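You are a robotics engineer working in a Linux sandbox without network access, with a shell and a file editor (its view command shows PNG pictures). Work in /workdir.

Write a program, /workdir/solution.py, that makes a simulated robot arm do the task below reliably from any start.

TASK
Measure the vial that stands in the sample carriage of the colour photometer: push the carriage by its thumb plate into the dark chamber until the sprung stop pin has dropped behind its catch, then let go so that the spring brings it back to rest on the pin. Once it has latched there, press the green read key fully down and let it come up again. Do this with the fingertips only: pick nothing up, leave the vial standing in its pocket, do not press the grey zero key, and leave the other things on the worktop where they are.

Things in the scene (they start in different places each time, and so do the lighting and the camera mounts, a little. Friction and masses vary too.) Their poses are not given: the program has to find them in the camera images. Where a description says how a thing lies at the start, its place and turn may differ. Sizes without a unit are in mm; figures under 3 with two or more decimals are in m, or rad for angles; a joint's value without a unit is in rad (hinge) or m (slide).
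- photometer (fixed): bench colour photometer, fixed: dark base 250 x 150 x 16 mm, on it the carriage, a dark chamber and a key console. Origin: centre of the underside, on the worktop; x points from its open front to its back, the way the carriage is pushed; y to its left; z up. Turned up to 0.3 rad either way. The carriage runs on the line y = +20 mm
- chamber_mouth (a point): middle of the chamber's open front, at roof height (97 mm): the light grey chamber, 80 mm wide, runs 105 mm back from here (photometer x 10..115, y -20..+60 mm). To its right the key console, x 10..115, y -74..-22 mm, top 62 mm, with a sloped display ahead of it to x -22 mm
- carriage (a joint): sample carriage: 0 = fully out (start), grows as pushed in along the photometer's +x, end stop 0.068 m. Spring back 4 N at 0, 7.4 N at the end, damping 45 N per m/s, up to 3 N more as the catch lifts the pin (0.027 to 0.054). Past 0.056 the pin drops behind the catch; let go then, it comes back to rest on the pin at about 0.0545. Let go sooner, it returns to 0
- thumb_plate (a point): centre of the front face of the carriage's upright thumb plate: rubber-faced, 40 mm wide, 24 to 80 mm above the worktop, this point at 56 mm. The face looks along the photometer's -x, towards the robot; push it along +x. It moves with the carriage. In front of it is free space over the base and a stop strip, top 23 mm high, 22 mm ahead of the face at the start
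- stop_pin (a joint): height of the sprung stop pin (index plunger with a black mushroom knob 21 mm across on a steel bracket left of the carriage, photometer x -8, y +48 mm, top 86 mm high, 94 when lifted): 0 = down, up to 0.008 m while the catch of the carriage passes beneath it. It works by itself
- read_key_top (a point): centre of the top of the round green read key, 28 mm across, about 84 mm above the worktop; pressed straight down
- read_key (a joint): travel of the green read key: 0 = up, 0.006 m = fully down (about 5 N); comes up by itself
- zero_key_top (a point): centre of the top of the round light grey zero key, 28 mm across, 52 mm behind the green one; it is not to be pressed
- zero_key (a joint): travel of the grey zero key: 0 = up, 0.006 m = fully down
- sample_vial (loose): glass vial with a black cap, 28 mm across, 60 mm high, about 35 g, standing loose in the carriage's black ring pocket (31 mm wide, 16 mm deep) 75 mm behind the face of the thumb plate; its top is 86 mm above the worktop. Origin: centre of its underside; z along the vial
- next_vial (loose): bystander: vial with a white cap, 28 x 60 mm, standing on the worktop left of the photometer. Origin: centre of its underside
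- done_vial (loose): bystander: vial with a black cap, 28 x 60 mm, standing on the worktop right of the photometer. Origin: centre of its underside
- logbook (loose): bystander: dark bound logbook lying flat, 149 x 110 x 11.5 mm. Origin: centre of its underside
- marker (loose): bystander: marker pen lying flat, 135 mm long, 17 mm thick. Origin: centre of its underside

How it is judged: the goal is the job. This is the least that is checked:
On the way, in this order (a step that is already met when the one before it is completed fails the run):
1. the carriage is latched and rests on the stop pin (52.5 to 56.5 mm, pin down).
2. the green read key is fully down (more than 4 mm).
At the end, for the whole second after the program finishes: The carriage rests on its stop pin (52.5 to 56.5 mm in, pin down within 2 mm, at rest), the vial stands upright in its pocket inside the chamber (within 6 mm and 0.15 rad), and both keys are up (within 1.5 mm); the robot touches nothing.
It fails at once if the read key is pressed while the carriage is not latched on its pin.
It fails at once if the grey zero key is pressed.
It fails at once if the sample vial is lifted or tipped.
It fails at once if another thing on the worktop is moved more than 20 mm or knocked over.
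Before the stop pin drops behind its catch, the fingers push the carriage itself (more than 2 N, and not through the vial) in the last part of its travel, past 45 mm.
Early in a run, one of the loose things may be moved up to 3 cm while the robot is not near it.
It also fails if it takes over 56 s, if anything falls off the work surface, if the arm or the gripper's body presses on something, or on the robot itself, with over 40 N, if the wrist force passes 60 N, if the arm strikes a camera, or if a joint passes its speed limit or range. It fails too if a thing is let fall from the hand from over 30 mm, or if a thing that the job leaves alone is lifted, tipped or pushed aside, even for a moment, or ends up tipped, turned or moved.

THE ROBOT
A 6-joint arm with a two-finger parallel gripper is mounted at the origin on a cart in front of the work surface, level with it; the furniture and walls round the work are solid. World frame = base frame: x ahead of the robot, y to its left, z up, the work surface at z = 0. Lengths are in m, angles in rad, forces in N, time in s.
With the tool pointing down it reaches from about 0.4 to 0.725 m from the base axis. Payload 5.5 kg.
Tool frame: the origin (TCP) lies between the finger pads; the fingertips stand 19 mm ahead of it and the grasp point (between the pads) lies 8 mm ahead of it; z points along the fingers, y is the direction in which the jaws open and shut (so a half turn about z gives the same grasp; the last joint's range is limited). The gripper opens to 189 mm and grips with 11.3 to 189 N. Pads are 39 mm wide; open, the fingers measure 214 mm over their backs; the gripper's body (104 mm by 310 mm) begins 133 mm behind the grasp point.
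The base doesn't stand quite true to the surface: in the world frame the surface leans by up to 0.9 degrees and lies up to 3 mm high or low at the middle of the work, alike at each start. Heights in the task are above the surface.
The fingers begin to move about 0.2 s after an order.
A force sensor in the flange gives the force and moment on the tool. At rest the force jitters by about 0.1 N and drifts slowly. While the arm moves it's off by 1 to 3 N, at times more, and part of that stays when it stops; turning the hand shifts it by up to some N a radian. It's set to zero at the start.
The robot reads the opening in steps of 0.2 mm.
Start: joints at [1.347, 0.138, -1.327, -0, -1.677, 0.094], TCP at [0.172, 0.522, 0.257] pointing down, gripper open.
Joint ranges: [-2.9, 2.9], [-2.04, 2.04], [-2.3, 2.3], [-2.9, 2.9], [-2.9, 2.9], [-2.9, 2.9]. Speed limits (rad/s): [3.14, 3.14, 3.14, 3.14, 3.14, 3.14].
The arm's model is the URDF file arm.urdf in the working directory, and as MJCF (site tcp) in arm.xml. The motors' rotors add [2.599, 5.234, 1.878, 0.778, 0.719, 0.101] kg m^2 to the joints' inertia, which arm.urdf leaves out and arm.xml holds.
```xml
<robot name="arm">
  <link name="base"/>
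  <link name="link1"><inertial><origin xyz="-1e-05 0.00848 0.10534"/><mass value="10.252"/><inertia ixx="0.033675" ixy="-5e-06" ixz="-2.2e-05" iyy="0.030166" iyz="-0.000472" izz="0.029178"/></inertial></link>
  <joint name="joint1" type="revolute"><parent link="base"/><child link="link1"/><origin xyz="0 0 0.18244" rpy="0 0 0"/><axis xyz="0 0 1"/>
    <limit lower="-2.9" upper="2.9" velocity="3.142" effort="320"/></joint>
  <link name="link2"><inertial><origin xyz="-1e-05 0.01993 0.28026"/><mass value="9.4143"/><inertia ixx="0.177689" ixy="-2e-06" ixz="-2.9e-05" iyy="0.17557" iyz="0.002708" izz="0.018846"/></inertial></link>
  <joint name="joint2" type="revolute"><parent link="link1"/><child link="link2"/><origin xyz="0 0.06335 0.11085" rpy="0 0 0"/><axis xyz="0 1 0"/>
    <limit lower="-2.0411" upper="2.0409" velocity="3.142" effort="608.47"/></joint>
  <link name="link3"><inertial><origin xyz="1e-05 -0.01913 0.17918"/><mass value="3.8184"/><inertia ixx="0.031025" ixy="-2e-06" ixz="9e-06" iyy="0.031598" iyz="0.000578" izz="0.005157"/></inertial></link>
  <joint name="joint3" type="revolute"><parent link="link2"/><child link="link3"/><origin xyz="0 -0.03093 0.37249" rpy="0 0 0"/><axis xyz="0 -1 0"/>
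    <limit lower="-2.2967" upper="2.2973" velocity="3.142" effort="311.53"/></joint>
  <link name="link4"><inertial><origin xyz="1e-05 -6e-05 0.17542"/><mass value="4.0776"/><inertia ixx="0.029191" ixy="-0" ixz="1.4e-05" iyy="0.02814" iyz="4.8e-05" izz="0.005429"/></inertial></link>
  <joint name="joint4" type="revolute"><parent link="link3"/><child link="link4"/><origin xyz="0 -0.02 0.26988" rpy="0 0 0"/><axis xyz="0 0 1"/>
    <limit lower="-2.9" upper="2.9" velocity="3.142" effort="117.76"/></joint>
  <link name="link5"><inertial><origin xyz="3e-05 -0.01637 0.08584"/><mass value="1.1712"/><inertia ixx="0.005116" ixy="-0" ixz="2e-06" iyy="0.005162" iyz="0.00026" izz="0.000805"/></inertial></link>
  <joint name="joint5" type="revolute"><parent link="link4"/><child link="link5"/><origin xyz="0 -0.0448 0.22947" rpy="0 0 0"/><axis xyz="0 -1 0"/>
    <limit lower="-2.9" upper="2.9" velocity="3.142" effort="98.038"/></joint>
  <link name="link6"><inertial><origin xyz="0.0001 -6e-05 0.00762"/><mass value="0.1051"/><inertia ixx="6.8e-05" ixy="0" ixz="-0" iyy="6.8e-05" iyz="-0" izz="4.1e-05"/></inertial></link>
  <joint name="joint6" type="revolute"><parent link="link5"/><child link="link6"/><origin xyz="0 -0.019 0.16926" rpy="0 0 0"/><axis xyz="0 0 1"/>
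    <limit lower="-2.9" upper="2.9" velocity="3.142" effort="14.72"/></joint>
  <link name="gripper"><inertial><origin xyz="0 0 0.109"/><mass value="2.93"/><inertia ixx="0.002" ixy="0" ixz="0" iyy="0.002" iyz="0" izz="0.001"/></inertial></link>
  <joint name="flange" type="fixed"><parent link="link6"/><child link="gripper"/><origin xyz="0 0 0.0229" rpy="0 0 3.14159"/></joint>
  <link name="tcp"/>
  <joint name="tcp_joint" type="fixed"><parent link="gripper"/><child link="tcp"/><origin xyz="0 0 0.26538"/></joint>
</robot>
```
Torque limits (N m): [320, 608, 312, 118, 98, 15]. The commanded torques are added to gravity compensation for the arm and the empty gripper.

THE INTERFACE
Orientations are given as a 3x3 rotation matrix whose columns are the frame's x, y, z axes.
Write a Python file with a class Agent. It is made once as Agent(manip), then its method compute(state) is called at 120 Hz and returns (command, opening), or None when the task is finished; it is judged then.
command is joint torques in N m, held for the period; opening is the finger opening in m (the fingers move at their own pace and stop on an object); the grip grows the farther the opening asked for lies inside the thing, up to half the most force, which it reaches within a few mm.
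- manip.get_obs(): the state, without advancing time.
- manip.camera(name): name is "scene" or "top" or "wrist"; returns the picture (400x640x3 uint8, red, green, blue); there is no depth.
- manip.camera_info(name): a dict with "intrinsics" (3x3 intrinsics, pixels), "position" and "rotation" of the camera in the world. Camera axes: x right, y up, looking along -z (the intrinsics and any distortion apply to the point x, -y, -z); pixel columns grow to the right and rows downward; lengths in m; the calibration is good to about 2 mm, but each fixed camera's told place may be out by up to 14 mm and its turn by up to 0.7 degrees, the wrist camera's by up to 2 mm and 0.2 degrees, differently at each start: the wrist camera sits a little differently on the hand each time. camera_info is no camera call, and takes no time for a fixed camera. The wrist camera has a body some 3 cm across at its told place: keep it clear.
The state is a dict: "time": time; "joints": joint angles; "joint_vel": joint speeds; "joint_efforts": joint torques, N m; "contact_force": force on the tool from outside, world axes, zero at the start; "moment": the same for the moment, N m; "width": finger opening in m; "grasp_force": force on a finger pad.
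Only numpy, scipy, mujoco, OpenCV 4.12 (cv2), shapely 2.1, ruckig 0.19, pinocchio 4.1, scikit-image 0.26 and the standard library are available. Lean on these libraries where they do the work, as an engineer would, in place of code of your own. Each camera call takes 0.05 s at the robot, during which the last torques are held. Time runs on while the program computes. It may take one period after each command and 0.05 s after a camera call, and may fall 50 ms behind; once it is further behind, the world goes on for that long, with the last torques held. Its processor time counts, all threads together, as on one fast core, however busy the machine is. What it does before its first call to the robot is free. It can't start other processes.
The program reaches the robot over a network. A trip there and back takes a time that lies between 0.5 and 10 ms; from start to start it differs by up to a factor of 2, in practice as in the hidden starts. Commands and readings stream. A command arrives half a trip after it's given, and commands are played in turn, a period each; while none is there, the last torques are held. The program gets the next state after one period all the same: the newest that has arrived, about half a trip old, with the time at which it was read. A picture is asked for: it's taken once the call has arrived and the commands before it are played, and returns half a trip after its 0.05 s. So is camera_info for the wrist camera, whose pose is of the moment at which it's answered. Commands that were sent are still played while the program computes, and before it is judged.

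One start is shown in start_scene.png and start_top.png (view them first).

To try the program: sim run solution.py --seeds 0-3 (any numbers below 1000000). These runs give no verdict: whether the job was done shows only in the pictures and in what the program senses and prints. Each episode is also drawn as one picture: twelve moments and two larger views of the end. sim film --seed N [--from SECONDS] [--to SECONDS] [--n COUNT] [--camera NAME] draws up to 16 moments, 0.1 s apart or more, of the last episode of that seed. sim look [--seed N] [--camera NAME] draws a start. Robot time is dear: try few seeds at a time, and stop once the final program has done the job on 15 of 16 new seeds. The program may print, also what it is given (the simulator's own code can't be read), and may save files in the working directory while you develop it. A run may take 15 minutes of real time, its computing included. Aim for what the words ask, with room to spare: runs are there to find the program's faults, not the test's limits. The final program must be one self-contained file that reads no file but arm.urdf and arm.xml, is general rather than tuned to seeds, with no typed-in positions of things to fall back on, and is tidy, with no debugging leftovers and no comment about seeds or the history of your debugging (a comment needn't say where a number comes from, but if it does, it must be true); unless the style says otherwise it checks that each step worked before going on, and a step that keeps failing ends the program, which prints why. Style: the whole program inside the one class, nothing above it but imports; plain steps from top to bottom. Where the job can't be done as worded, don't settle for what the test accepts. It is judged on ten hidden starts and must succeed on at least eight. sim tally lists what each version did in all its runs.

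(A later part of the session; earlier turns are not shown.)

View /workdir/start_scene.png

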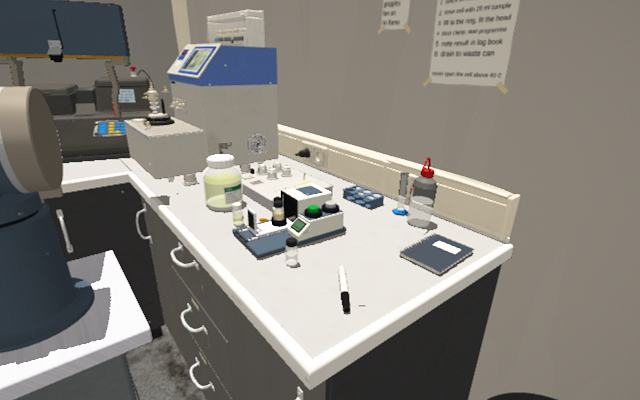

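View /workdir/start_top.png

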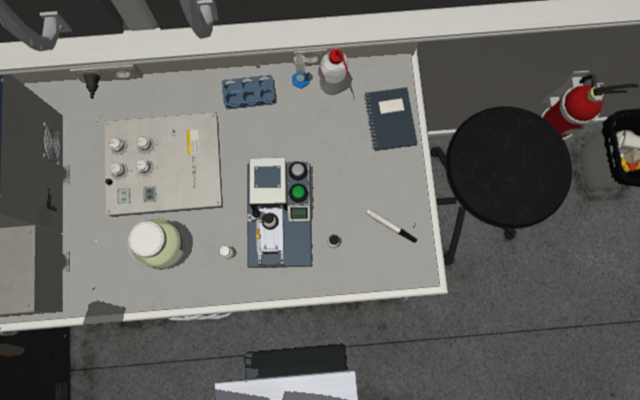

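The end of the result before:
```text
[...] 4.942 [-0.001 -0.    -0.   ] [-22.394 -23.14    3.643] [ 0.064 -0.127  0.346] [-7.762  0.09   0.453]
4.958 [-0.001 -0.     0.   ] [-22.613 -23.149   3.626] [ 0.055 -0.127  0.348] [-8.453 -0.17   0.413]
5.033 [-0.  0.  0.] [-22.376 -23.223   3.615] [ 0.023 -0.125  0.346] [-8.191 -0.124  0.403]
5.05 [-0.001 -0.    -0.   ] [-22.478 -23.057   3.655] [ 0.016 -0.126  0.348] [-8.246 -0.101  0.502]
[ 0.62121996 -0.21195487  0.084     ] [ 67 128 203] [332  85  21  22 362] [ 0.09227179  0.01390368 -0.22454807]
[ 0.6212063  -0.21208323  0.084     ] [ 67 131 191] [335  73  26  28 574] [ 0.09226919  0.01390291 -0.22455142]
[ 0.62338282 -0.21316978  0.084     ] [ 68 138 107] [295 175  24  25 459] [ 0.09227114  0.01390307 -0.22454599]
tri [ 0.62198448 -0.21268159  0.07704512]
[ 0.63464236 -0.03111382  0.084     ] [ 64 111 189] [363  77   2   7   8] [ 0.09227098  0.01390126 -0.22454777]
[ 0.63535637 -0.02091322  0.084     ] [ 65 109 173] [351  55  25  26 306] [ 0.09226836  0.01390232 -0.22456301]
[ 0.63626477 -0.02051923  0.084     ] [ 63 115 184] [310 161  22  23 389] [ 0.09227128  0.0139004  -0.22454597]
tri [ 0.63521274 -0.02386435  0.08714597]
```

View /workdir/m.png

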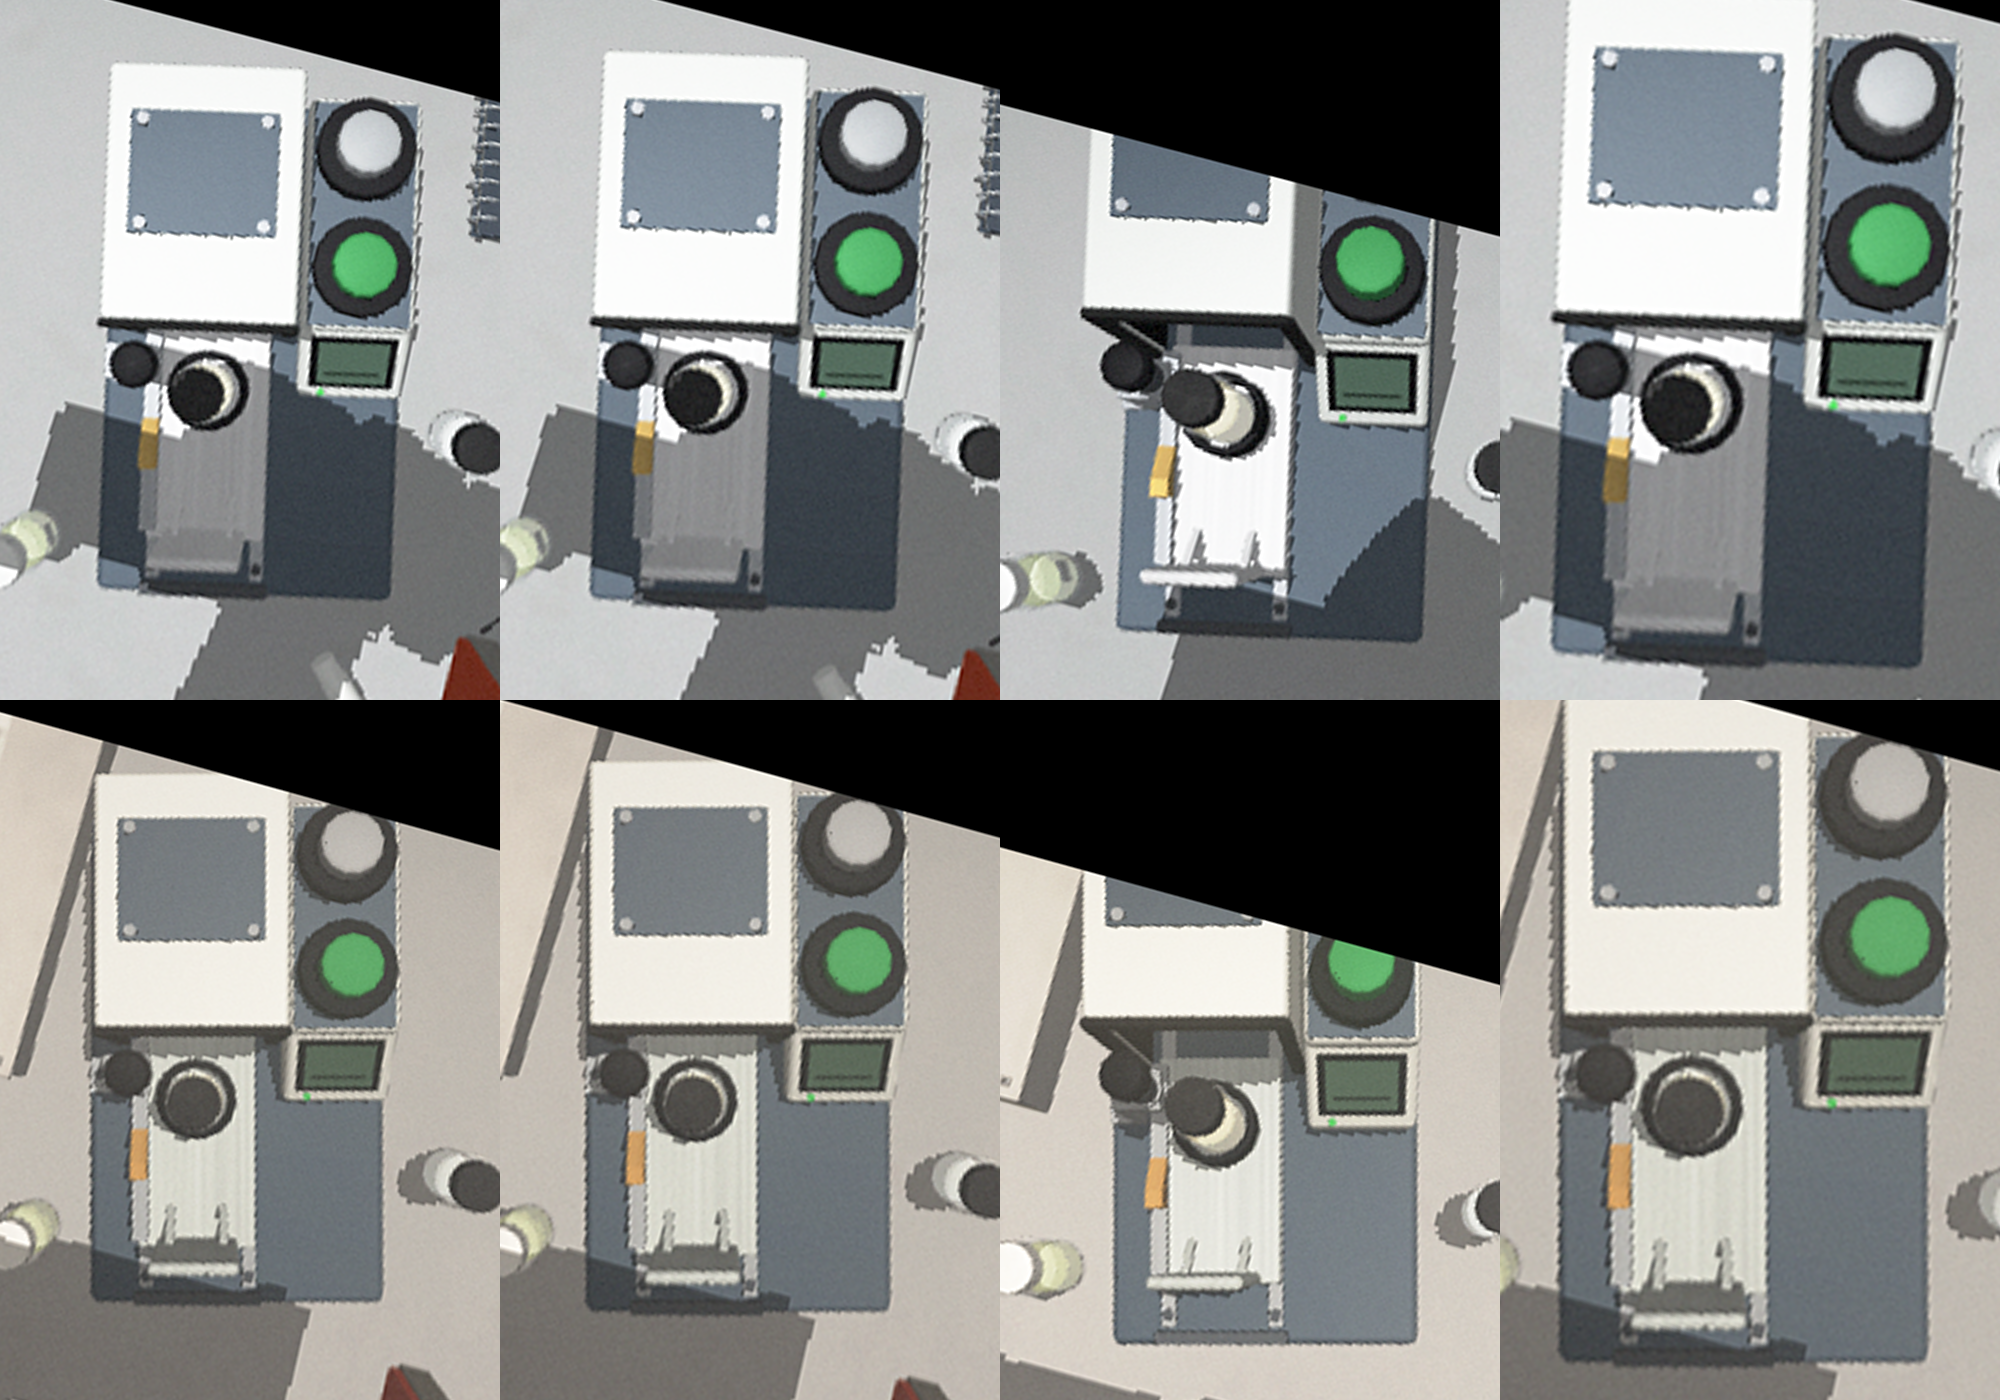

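```bash
cd /workdir; cat > dev/fit.py <<'E'
import pickle,numpy as np,cv2,time
from scipy.ndimage import map_coordinates
from scipy.optimize import minimize
from scipy.spatial.transform import Rotation as Rot
np.set_printoptions(precision=4,suppress=True,linewidth=170)
def line(a,b,z,n,N=14):
    P=np.c_[np.linspace(a,b,N),np.full(N,z)];return np.c_[P,np.tile([*n,0],(N,1))]
def ring(c,r,z,s,N=24):
    t=np.linspace(0,2*np.pi,N,endpoint=False);u=np.c_[np.cos(t),np.sin(t),0*t];return np.c_[np.r_[c,z]+r*u,s*u]
def model(m):
    kx,ky,r,x0,x1,y0,y1,vx=m
    return dict(green=ring((kx,ky),r,84,-1),zero=ring((kx+52,ky),r,84,-1),
     pf=line((x0,y0+4),(x0,y1-4),97.5,(-1,0)),pb=line((x1,y0+4),(x1,y1-4),97.5,(1,0)),pr=line((x0+4,y0),(x1-4,y0),97.5,(0,-1)),pl=line((x0+4,y1),(x1-4,y1),97.5,(0,1)),
     mouth=line((10,-16),(10,56),97,(1,0)),back=line((115,-16),(115,56),96,(-1,0)),br=line((-120,-75),(-30,-75),15,(0,-1),20),bl=line((-120,75),(-40,75),15,(0,1),20),bf=line((-125,-70),(-125,-15),15,(-1,0)),
     knob=ring((-8,48),10.5,85,1),cap=ring((vx,20),11.5,86,1))
def proj(P,info):
    p=(P-info['position'])@info['rotation']*[1,-1,-1]@info['intrinsics'].T;return p[:,:2]/p[:,2:]
def score(pose,E,V,d=1.2):
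    R=Rot.from_euler('zyx',np.r_[pose[3:],0,0][:3]/100).as_matrix();out=[]
    for g,info in V:
        s=[map_coordinates(g,proj(((E[:,:3]+k*d*E[:,3:])@R.T+pose[:3])/1000,info).T[::-1],order=1,cval=np.nan) for k in(1,-1)]
        out.append(np.nan_to_num(np.tanh(2*(s[0]-s[1]))))
    return np.array(out)
def prep(im): return cv2.GaussianBlur(np.log(im[...,1].astype('f4')+10),(0,0),0.8)
if __name__=='__main__':
  m0=np.array([35,-48,13.3,45,95,-10,50,-20.]);tiles=[]
  for k,key,yaw in ((-214,(622,-212.5),.235),(-5,(635.5,-21),.27)):
    A=pickle.load(open(f'dev/p1_{k}.pkl','rb'))[0]
    P=[p for p in A if p[0]=='wrist'];V=[(prep(p[1]),p[2]) for p in P];print(P[0][2]['intrinsics'].ravel())
    pose=np.r_[np.array(key)-Rot.from_euler('z',yaw).as_matrix()[:2,:2]@[35,-48],-3,yaw*100]
    E=np.vstack(list(model(m0).values()))
    for d in (3,1.2):
        pose=minimize(lambda p:-score(p,E,V,d).mean(),pose,method='Powell').x;print(pose,score(pose,E,V).mean(1))
    for i in range(5):
        r=minimize(lambda p:-score(p,E,V[i:i+1]).mean(),pose,method='Powell');print(' single',r.x,r.fun)
    r=minimize(lambda p:-score(p[:6],np.vstack(list(model(p[6:]).values())),V).mean(),np.r_[pose,0,0,m0],method='Powell');print(r.x,r.fun)
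    for n,e in model(r.x[6:]).items(): print('  ',n,score(r.x[:6],e,V).mean(1).round(2))
    R=Rot.from_euler('z',pose[3]/100).as_matrix()
    for i in (0,1,2):
        im=cv2.resize(P[i][1][:300,190:410],None,fx=3,fy=3,interpolation=cv2.INTER_CUBIC)
        for u in proj((E[:,:3]@R.T+pose[:3])/1000,P[i][2]): cv2.circle(im,(int((u[0]-190+.5)*3),int((u[1]+.5)*3)),1,(255,0,0),-1)
        tiles.append(im)
  cv2.imwrite('m.png',np.vstack([np.hstack(tiles[:3]),np.hstack(tiles[3:])])[...,::-1])
  Am=0;b=0
  for i,uv in ((0,(773-640,211)),(1,(724-640,634-400)),(4,(752-640,1787-1600))):
    info=P[i][2];r=info['rotation']@(np.linalg.solve(info['intrinsics'],[*uv,1])*[1,-1,-1]);r/=np.linalg.norm(r);N=np.eye(3)-np.outer(r,r);Am=Am+N;b=b+N@info['position']
  print('jar top',np.linalg.solve(Am,b))
E
python dev/fit.py
```

View /workdir/m.png

```text
[284.6681   0.     319.4464   0.     284.6681 200.7544   0.       0.       1.    ]
[ 574.7542 -174.5496   -3.5391   22.4776] [0.5801 0.6623 0.6257 0.4837 0.4722]
[ 575.1405 -174.0972   -2.8148   22.7956] [0.623  0.7062 0.6381 0.4874 0.5057]
 single [ 574.8811 -173.8303   -0.9341   22.8221] -0.6351652
 single [ 575.1408 -174.1199   -1.8175   22.7659] -0.7098334
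 single [ 575.5963 -174.4868   -2.8353   22.8861] -0.65570045
 single [ 574.5699 -175.0586   -0.7207   22.5031] -0.5152605
 single [ 574.7134 -173.5076   -0.4767   22.7732] -0.5284448
[ 573.8991 -174.8196   -3.7686   22.0922    0.6678   -0.8666   37.9725  -48.1107   13.564    45.5044   95.8089  -10.0274   50.7454  -19.6784] -0.63622636
   green [0.9  0.94 0.89 0.92 0.91]
   zero [0.92 0.94 0.92 0.   0.  ]
   pf [0.59 0.74 0.71 0.85 0.83]
   pb [0.58 0.67 0.49 0.   0.  ]
   pr [0.59 0.72 0.63 0.3  0.28]
   pl [0.57 0.7  0.71 0.52 0.49]
   mouth [0.96 0.97 0.97 0.95 0.95]
   back [0.26 0.35 0.55 0.   0.  ]
   br [0.56 0.63 0.57 0.62 0.72]
   bl [0.58 0.64 0.56 0.6  0.66]
   bf [0.52 0.58 0.35 0.62 0.61]
   knob [0.93 0.95 0.69 0.56 0.77]
   cap [0.43 0.71 0.72 0.78 0.58]
[284.6681   0.     319.4464   0.     284.6681 200.7544   0.       0.       1.    ]
[585.4978  15.9594  -4.7772  28.0729] [0.5047 0.5386 0.561  0.3597 0.3883]
[586.1018  15.688   -4.9112  27.8449] [0.5233 0.5727 0.6216 0.3602 0.3803]
 single [585.9883  15.8083  -2.3253  28.0693] -0.5366768
 single [586.0946  15.7383  -3.0149  28.0799] -0.58402073
 single [586.4337  15.3617  -5.8323  28.2019] -0.65034914
 single [585.2026  14.7045  -3.2285  27.6733] -0.39060467
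 single [585.4144  16.831   -2.4073  27.7928] -0.4303821
[585.0888  15.0344  -6.1417  27.112    0.9776  -0.457   37.9603 -47.5671  13.1514  45.5082  95.7689  -9.4289  51.1431 -20.8848] -0.5534623
   green [0.75 0.81 0.82 0.5  0.52]
   zero [0.8  0.73 0.86 0.   0.  ]
   pf [0.65 0.78 0.71 0.84 0.81]
   pb [0.62 0.72 0.68 0.   0.  ]
   pr [0.63 0.75 0.74 0.   0.05]
   pl [0.64 0.77 0.79 0.29 0.33]
   mouth [0.83 0.85 0.93 0.81 0.75]
   back [0.27 0.24 0.55 0.   0.  ]
   br [0.53 0.6  0.54 0.64 0.6 ]
   bl [0.59 0.65 0.65 0.68 0.48]
   bf [0.52 0.51 0.57 0.67 0.62]
   knob [0.52 0.59 0.65 0.46 0.53]
   cap [0.26 0.3  0.65 0.51 0.73]
jar top [0.4762 0.2527 0.1499]
```

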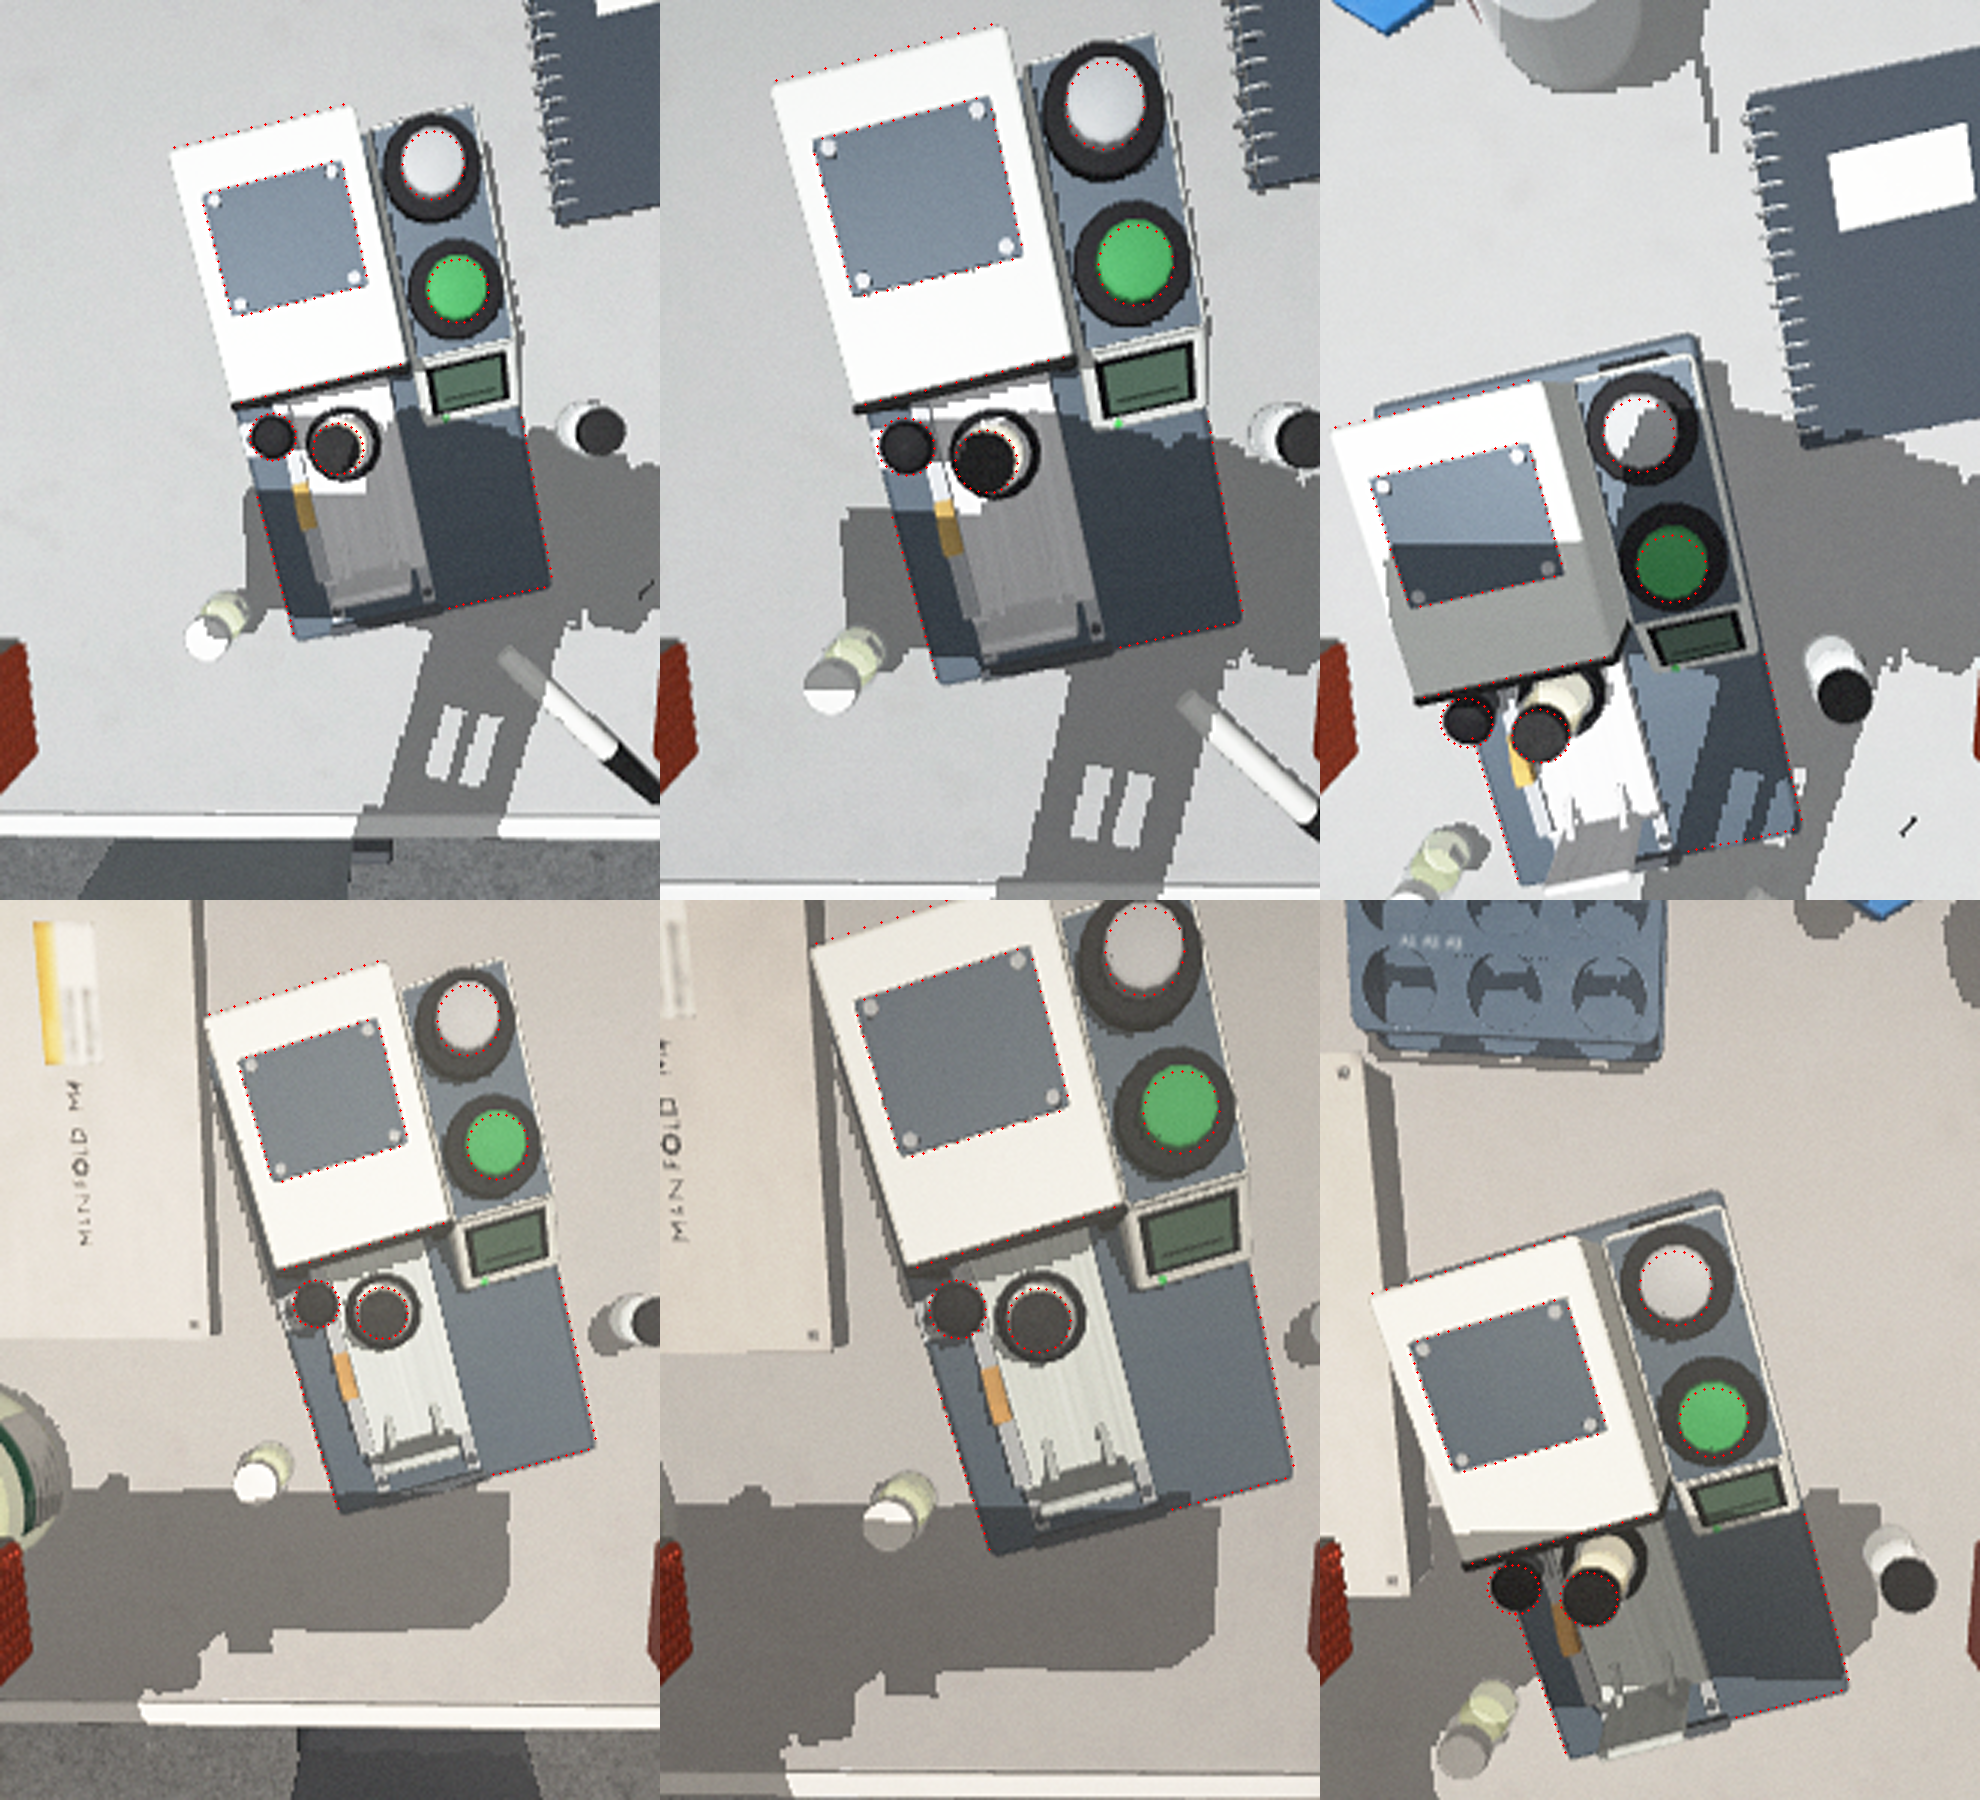

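```bash
cd /workdir; cat > solution.py <<'E'
import cv2
import mujoco
import numpy as np
import ruckig
from scipy.ndimage import map_coordinates
from scipy.optimize import minimize
from scipy.spatial.transform import Rotation


class Agent:
    """Latches the photometer's carriage and presses its read key with the shut fingertips.

    The steps are generators that yield one (torques, opening) command per period.
    Lengths are in m unless marked. The photometer's pose is (x, y, z, yaw) in the world.
    """

    # Arm
    DT = 1 / 120
    BANDWIDTH = 24.0
    DRY_FRICTION = np.array([10.7, 22.7, 23.4, 4.5, 3.75, 0.65])
    VISCOUS_FRICTION = np.array([4.8, 9.5, 8.0, 2.0, 1.7, 0.39])
    TIP_AHEAD = 0.019
    PAD_HALF_WIDTH = 0.0195

    # Photometer, in its own frame
    READ_KEY = np.array([0.038, -0.048, 0.084])
    PLATE = np.array([-0.095, 0.020, 0.052])
    PUSH_DEPTH = 0.062
    LATCHED_DEPTH = 0.0545
    KEY_TRAVEL = 0.006
    CLEAR_HEIGHT = 0.130

    # Forces (N)
    TOUCH_FORCE = 2.5
    KEY_FORCE = 10.0
    BLOCKED_FORCE = 22.0

    PUSH_TILT = 0.07
    TRIES = 3

    def __init__(self, manip):
        self.manip = manip
        self.model = mujoco.MjModel.from_xml_path("arm.xml")
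        self.data = mujoco.MjData(self.model)
        self.edges = self.edge_model()
        self.state = manip.get_obs()
        self.q_ref = np.array(self.state["joints"])
        self.v_ref = np.zeros(6)
        self.integral = np.zeros(6)
        self.recent_forces = np.zeros((24, 3))
        self.pose = None
        self.steps = self.job()

    def compute(self, state):
        self.state = state
        self.recent_forces = np.vstack([self.recent_forces[1:], state["contact_force"]])
        try:
            return next(self.steps, None)
        except RuntimeError as reason:
            print(f"Stopped at {state['time']:.1f} s: {reason}")
            return None

    # ------------------------------------------------------------------ the job

    def job(self):
        yield from self.attempt(self.find_from_above)
        yield from self.attempt(self.find_from_wrist)
        yield from self.attempt(self.latch_carriage)
        yield from self.attempt(self.press_read_key)
        yield from self.move(self.world(self.READ_KEY + [-0.06, 0, 0.1]), self.hand(), 0.2)
        yield from self.hold(0.4)
        print("Done: the carriage is latched and the read key was pressed and released.")

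    def attempt(self, step):
        """Repeats a step, which returns what went wrong or None, until it has worked."""
        for _ in range(self.TRIES):
            fault = yield from step()
            if fault is None:
                return
            print(f"{step.__name__}: {fault}")
        raise RuntimeError(f"{step.__name__} failed {self.TRIES} times: {fault}")

    def find_from_above(self):
        """Gets a rough pose from the top camera, good enough to aim the wrist camera."""
        view = yield from self.look("top")
        self.pose, match = self.search(view)
        if match < 0.2:
            return f"no photometer in the top picture (match {match:.2f})"

    def find_from_wrist(self):
        """Fits the pose to two wrist pictures, the second closer and squarely aimed."""
        yield from self.move(self.world([-0.11, 0.0, 0.24]), self.hand(), 0.4)
        far = yield from self.look("wrist")
        pose, match = self.search(far)
        if match < 0.35:
            return f"no photometer in the wrist picture (match {match:.2f})"
        self.pose = pose
        yield from self.move(self.world([-0.09, -0.02, 0.18]), self.hand(), 0.2)
        near = yield from self.look("wrist")
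        self.pose = self.refine(pose, [far, near])
        match = self.match(self.pose, near)
        print(f"Photometer at {self.pose.round(4)}, match {match:.2f}")
        if match < 0.35:
            return f"the two wrist pictures disagree (match {match:.2f})"
        if self.state["width"] > 0.003:
            return "the fingers have not shut"

    def latch_carriage(self):
        """Feels for the thumb plate, pushes it past the catch and eases it back onto the pin."""
        hand = self.hand(self.PUSH_TILT)
        inward = self.world([1, 0, 0]) - self.world([0, 0, 0])
        plate = self.world(self.PLATE) - self.PAD_HALF_WIDTH * hand[:, 0]
        start = plate - 0.012 * inward
        rise = np.array([0, 0, self.CLEAR_HEIGHT - self.PLATE[2]])

        yield from self.move(start + rise, hand, 0.2)
        yield from self.move(start, hand, 0.08)
        touch = yield from self.feel(plate + 0.008 * inward, hand, 0.012, self.TOUCH_FORCE)
        if touch is None:
            yield from self.move(start, hand, 0.05)
            yield from self.move(start + rise, hand, 0.15)
            return "the thumb plate was not felt"

        yield from self.feel(touch + self.PUSH_DEPTH * inward, hand, 0.03, self.BLOCKED_FORCE)
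        yield from self.hold(0.3)
        pushed = (self.tip() - touch) @ inward
        yield from self.move(touch + 0.045 * inward, hand, 0.015)
        rest = yield from self.feel(touch + 0.059 * inward, hand, 0.012, self.TOUCH_FORCE)
        yield from self.move(start, hand, 0.06)
        yield from self.move(start + rise, hand, 0.15)
        if rest is None:
            return "the thumb plate was not felt after the push"
        depth = (rest - touch) @ inward
        print(f"Carriage pushed {pushed * 1e3:.1f} mm, rests at {depth * 1e3:.1f} mm")
        if abs(depth - self.LATCHED_DEPTH) > 0.003:
            return "the carriage does not rest on its pin"

    def press_read_key(self):
        """Feels for the key, presses it to its stop and lets it up."""
        hand = self.hand()
        key = self.world(self.READ_KEY)
        above = self.world([*self.READ_KEY[:2], self.CLEAR_HEIGHT])
        up = np.array([0, 0, 1.0])

        yield from self.move(above, hand, 0.2)
        yield from self.move(key + 0.01 * up, hand, 0.08)
        bottom = yield from self.feel(key - 0.014 * up, hand, 0.008, self.KEY_FORCE)
        yield from self.hold(0.3)
        yield from self.move(key + 0.01 * up, hand, 0.02)
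        yield from self.move(above, hand, 0.1)
        if bottom is None:
            return "the key's stop was not felt"
        print(f"Key pressed {(key - bottom)[2] * 1e3:.1f} mm")

    # ------------------------------------------------------------------ vision

    @staticmethod
    def edge_model():
        """Points on the photometer's fixed edges, each with the direction to its lighter side."""
        def line(a, b, z, lighter):
            return [[*p, z, *lighter, 0] for p in np.linspace(a, b, 14)]

        def ring(centre, radius, z, outward):
            turns = np.linspace(0, 2 * np.pi, 24, endpoint=False)
            return [[*(centre + radius * u), z, *(outward * u), 0]
                    for u in np.c_[np.cos(turns), np.sin(turns)]]

        in_mm = (ring([38, -48], 13.4, 84, -1)                # read key
                 + ring([90, -48], 13.4, 84, -1)              # zero key
                 + ring([-8, 48], 10.5, 85, 1)                # knob of the stop pin
                 + line([10, -16], [10, 56], 97, [1, 0])      # chamber mouth
                 + line([45.5, -6], [45.5, 46], 97.5, [-1, 0])  # dark panel on the roof
                 + line([95.5, -6], [95.5, 46], 97.5, [1, 0])
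                 + line([49, -10], [91, -10], 97.5, [0, -1])
                 + line([49, 50], [91, 50], 97.5, [0, 1])
                 + line([-120, -75], [-30, -75], 15, [0, -1])  # base
                 + line([-120, 75], [-40, 75], 15, [0, 1])
                 + line([-125, -70], [-125, -15], 15, [-1, 0]))
        return np.array(in_mm) / 1000

    def look(self, camera):
        """Takes a picture at rest. Joint friction holds the arm while no torque is sent."""
        yield from self.hold(0.25)
        for _ in range(3):
            yield np.zeros(6), 0.0
        picture = self.manip.camera(camera)
        shade = cv2.GaussianBlur(np.log(picture[..., 1] + np.float32(10)), (0, 0), 0.8)
        return {**self.manip.camera_info(camera), "picture": picture, "shade": shade}

    def match(self, pose, view):
        """Mean contrast, -1 to 1, across the model's edges when drawn at this pose."""
        points, lighter = self.edges[:, :3], 1.5 * self.edges[:, 3:]
        both = self.world(np.vstack([points + lighter, points - lighter]), pose)
        rays = (both - view["position"]) @ view["rotation"] * [1, -1, -1] @ view["intrinsics"].T
        pixels = (rays[:, 1::-1] / rays[:, 2:]).T
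        light, dark = np.split(map_coordinates(view["shade"], pixels, order=1, cval=np.nan), 2)
        return np.nan_to_num(np.tanh(2 * (light - dark))).mean()

    def search(self, view):
        """Tries each large green patch as the read key, at every turn. Returns pose and match."""
        hsv = cv2.cvtColor(view["picture"], cv2.COLOR_RGB2HSV)
        _, _, stats, centres = cv2.connectedComponentsWithStats(
            cv2.inRange(hsv, (52, 85, 40), (80, 255, 255)))
        areas = stats[1:, cv2.CC_STAT_AREA]
        poses = []
        for patch in np.argsort(-areas)[:4]:
            pixel = [*centres[1 + patch], 1]
            ray = view["rotation"] @ (np.linalg.solve(view["intrinsics"], pixel) * [1, -1, -1])
            key = view["position"] + ray * (self.READ_KEY[2] - view["position"][2]) / ray[2]
            for yaw in np.arange(-0.4, 0.41, 0.02):
                poses.append(np.r_[key - self.world(self.READ_KEY, [0, 0, 0, yaw]), yaw])
        if not poses:
            return None, 0.0
        pose = self.refine(max(poses, key=lambda p: self.match(p, view)), [view])
        return pose, self.match(pose, view)

    def refine(self, pose, views):
        """Adjusts the pose to match the views. Its height is free only with more than one."""
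        steps = np.diag([0.002, 0.002, 0.003, 0.02])
        if len(views) == 1:
            steps = steps[[0, 1, 3]]
        count = len(steps)
        fit = minimize(lambda u: -sum(self.match(pose + u @ steps, view) for view in views),
                       np.zeros(count), method="Nelder-Mead",
                       options={"initial_simplex": np.eye(count + 1, count, -1),
                                "xatol": 0.03, "fatol": 1e-3, "maxfev": 200})
        return pose + fit.x @ steps

    # ------------------------------------------------------------------ frames

    def world(self, points, pose=None):
        """Photometer frame to world frame."""
        pose = self.pose if pose is None else pose
        c, s = np.cos(pose[3]), np.sin(pose[3])
        return points @ np.array([[c, s, 0], [-s, c, 0], [0, 0, 1]]) + pose[:3]

    def hand(self, tilt=0.0):
        """Fingers down, wrist camera towards the photometer's back, tips leading by the tilt."""
        return Rotation.from_euler("ZYX", [self.pose[3], -tilt, np.pi]).as_matrix()

    def kinematics(self, joints):
        """Position of the fingertips and orientation of the tool."""
        self.data.qpos[:] = joints
        mujoco.mj_kinematics(self.model, self.data)
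        mujoco.mj_comPos(self.model, self.data)
        turn = self.data.site("tcp").xmat.reshape(3, 3).copy()
        return self.data.site("tcp").xpos + self.TIP_AHEAD * turn[:, 2], turn

    def tip(self):
        return self.kinematics(self.state["joints"])[0]

    def joints_for(self, tip, turn):
        """Newton steps from the present reference to the joints for a nearby fingertip pose."""
        joints, jacobian = self.q_ref.copy(), np.zeros((6, 6))
        for _ in range(2):
            tip_now, turn_now = self.kinematics(joints)
            mujoco.mj_jac(self.model, self.data, jacobian[:3], jacobian[3:], tip_now,
                          self.model.body("gripper").id)
            twist = np.r_[tip - tip_now, Rotation.from_matrix(turn @ turn_now.T).as_rotvec()]
            joints += np.linalg.solve(jacobian, twist)
        return joints

    # ------------------------------------------------------------------ motion

    def move(self, tip, turn, speed):
        yield from self.travel(tip, turn, speed, lambda: False)

    def feel(self, tip, turn, speed, force):
        """Moves until the resistance has risen by the force. Returns where, or None."""
        yield from self.hold(0.3)
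        way = tip - self.tip()
        way /= np.linalg.norm(way)
        zero = self.recent_forces.mean(axis=0)
        return (yield from self.travel(
            tip, turn, speed, lambda: (zero - self.recent_forces[-4:].mean(axis=0)) @ way > force))

    def travel(self, tip, turn, speed, stop):
        """Moves the fingertips in a straight line. Brakes once stop() holds and returns where."""
        tip_from, turn_from = self.kinematics(self.q_ref)
        swing = Rotation.from_matrix(turn @ turn_from.T).as_rotvec()
        length = max(np.linalg.norm(tip - tip_from), 0.3 * np.linalg.norm(swing), 1e-6)
        planner = ruckig.Ruckig(1, self.DT)
        plan, now = ruckig.InputParameter(1), ruckig.OutputParameter(1)
        plan.target_position = [length]
        plan.max_velocity, plan.max_acceleration, plan.max_jerk = [speed], [0.7], [4.0]
        stopped_at, result = None, ruckig.Result.Working
        while result == ruckig.Result.Working:
            if stopped_at is None and stop():
                stopped_at = self.tip()
                plan.control_interface = ruckig.ControlInterface.Velocity
                plan.max_jerk = [20.0]
            result = planner.update(plan, now)
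            now.pass_to_input(plan)
            share = now.new_position[0] / length
            yield self.servo(self.joints_for(
                tip_from + share * (tip - tip_from),
                Rotation.from_rotvec(share * swing).as_matrix() @ turn_from))
        return stopped_at

    def hold(self, seconds):
        for _ in range(round(seconds / self.DT)):
            yield self.servo(self.q_ref)

    def servo(self, q_next):
        """Computed-torque PID with friction fed forward. The fingers stay shut."""
        error = self.q_ref - self.state["joints"]
        error_rate = self.v_ref - self.state["joint_vel"]
        v_next = (q_next - self.q_ref) / self.DT
        self.integral = np.clip(self.integral + 4 * error * self.DT, -0.004, 0.004)
        acceleration = ((v_next - self.v_ref) / self.DT + 1.6 * self.BANDWIDTH * error_rate
                        + self.BANDWIDTH ** 2 * (error + self.integral))
        self.q_ref, self.v_ref = q_next, v_next

        self.data.qpos[:] = self.state["joints"]
        self.data.qvel[:] = self.state["joint_vel"]
        self.data.qacc[:] = acceleration
        self.model.opt.gravity[:] = 0
        mujoco.mj_inverse(self.model, self.data)
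        friction = (0.92 * self.DRY_FRICTION * np.tanh((v_next + 4 * error) / 0.003)
                    + self.VISCOUS_FRICTION * v_next)
        return self.data.qfrc_inverse + friction, 0.0
E
cat > dev/wrap.txt <<'E'


import pickle as _pk
_Base = Agent
class Agent(_Base):
    def __init__(s, m):
        s.log=[]; s.views=[]; s.marks=[]; super().__init__(m)
    def look(s, c):
        v = yield from super().look(c)
        s.views.append((c,v)); return v
    def search(s, v):
        r=super().search(v); print('  search',np.round(r[0],4),round(r[1],2)); return r
    def compute(s, st):
        q=s.q_ref.copy()
        r = super().compute(st)
        s.log.append(np.r_[st['time'],q,st['joints'],st['joint_vel'],st['contact_force'],s.kinematics(q)[0],s.tip(),st['joint_efforts']])
        if r is None:
            s.views.append(('end',{'picture':s.manip.camera('scene')}))
            s.views.append(('endw',{**s.manip.camera_info('wrist'),'picture':s.manip.camera('wrist')}))
            import os
            n=len([f for f in os.listdir('dev') if f.startswith('r_')])
            name=f'dev/r_{s.pose[0]*1e3:.0f}_{s.pose[1]*1e3:.0f}.pkl'; print(name)
            _pk.dump((np.array(s.log),s.views,s.pose),open(name,'wb'))
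        return r
E
cat solution.py dev/wrap.txt > dev/t.py; sim run dev/t.py --seeds 0
```

```text
seed 0: ran (24.89 s)
  peaks (forces smoothed over 0.04 s; joint_speed as a share of its limit): {'wrist_N': 12.75, 'joint_speed': 0.36}
  printed:
      search [ 0.5807 -0.1747  0.      0.2078] 0.62
      search [ 0.574  -0.1745  0.      0.2242] 0.78
    Photometer at [ 0.5742 -0.1745 -0.0016  0.2246], match 0.80
    Carriage pushed 62.3 mm, rests at 54.4 mm
    Key pressed 5.7 mm
    Done: the carriage is latched and the read key was pressed and released.
    dev/r_574_-175.pkl
seed 0 drawn, picture: /workdir/pics/film_4_0.png
1 run
```

View /workdir/pics/film_4_0.png

```bash
cd /workdir; cat > dev/plot.py <<'E'
import pickle,numpy as np,cv2,sys
def plot(t,Y,lo,hi,name,H=260,W=1800,step=None):
    im=np.full((H,W,3),255,'u1');X=(t-t[0])/(t[-1]-t[0])*(W-1)
    for g in np.arange(np.ceil(lo/step)*step,hi,step):
        y=int((hi-g)/(hi-lo)*H);cv2.line(im,(0,y),(W,y),(215,215,215));cv2.putText(im,f'{g:g}',(0,y),0,.4,(0,0,0))
    for g in np.arange(np.ceil(t[0]),t[-1]):
        x=int((g-t[0])/(t[-1]-t[0])*W);cv2.line(im,(x,0),(x,H),(215,215,215));cv2.putText(im,f'{g:g}',(x,H-3),0,.4,(0,0,0))
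    for y,c in zip(Y.T,((0,0,255),(0,160,0),(255,0,0),(0,0,0),(200,0,200),(0,160,200))): cv2.polylines(im,[np.c_[X,(hi-y)/(hi-lo)*H].astype('i4')],False,c)
    cv2.putText(im,name,(50,15),0,.5,(0,0,0));return im
def load(f):
    L,V,pose=pickle.load(open(f,'rb'));c,s=np.cos(pose[3]),np.sin(pose[3]);R=np.array([[c,-s,0],[s,c,0],[0,0,1]])
    return L,V,pose,L[:,0],(L[:,25:28]-pose[:3])@R*1e3,L[:,19:22]@R,(L[:,25:28]-L[:,22:25])@R*1e3
if __name__=='__main__':
    L,V,pose,t,P,F,E=load(sys.argv[1]);m=t>float(sys.argv[2]);F=F-F[np.argmax(P[:,2]<70)]
    cv2.imwrite('m.png',np.vstack([plot(t[m],P[m],-140,200,'tip',step=40),plot(t[m],F[m],-14,14,'F',H=500,step=2),plot(t[m],E[m],-2,2,'err',step=.5),plot(t[m],L[m,13:19],-.1,.1,'qd',step=.05)]))
E
python dev/plot.py dev/r_574_-175.pkl 0
```

View /workdir/m.png

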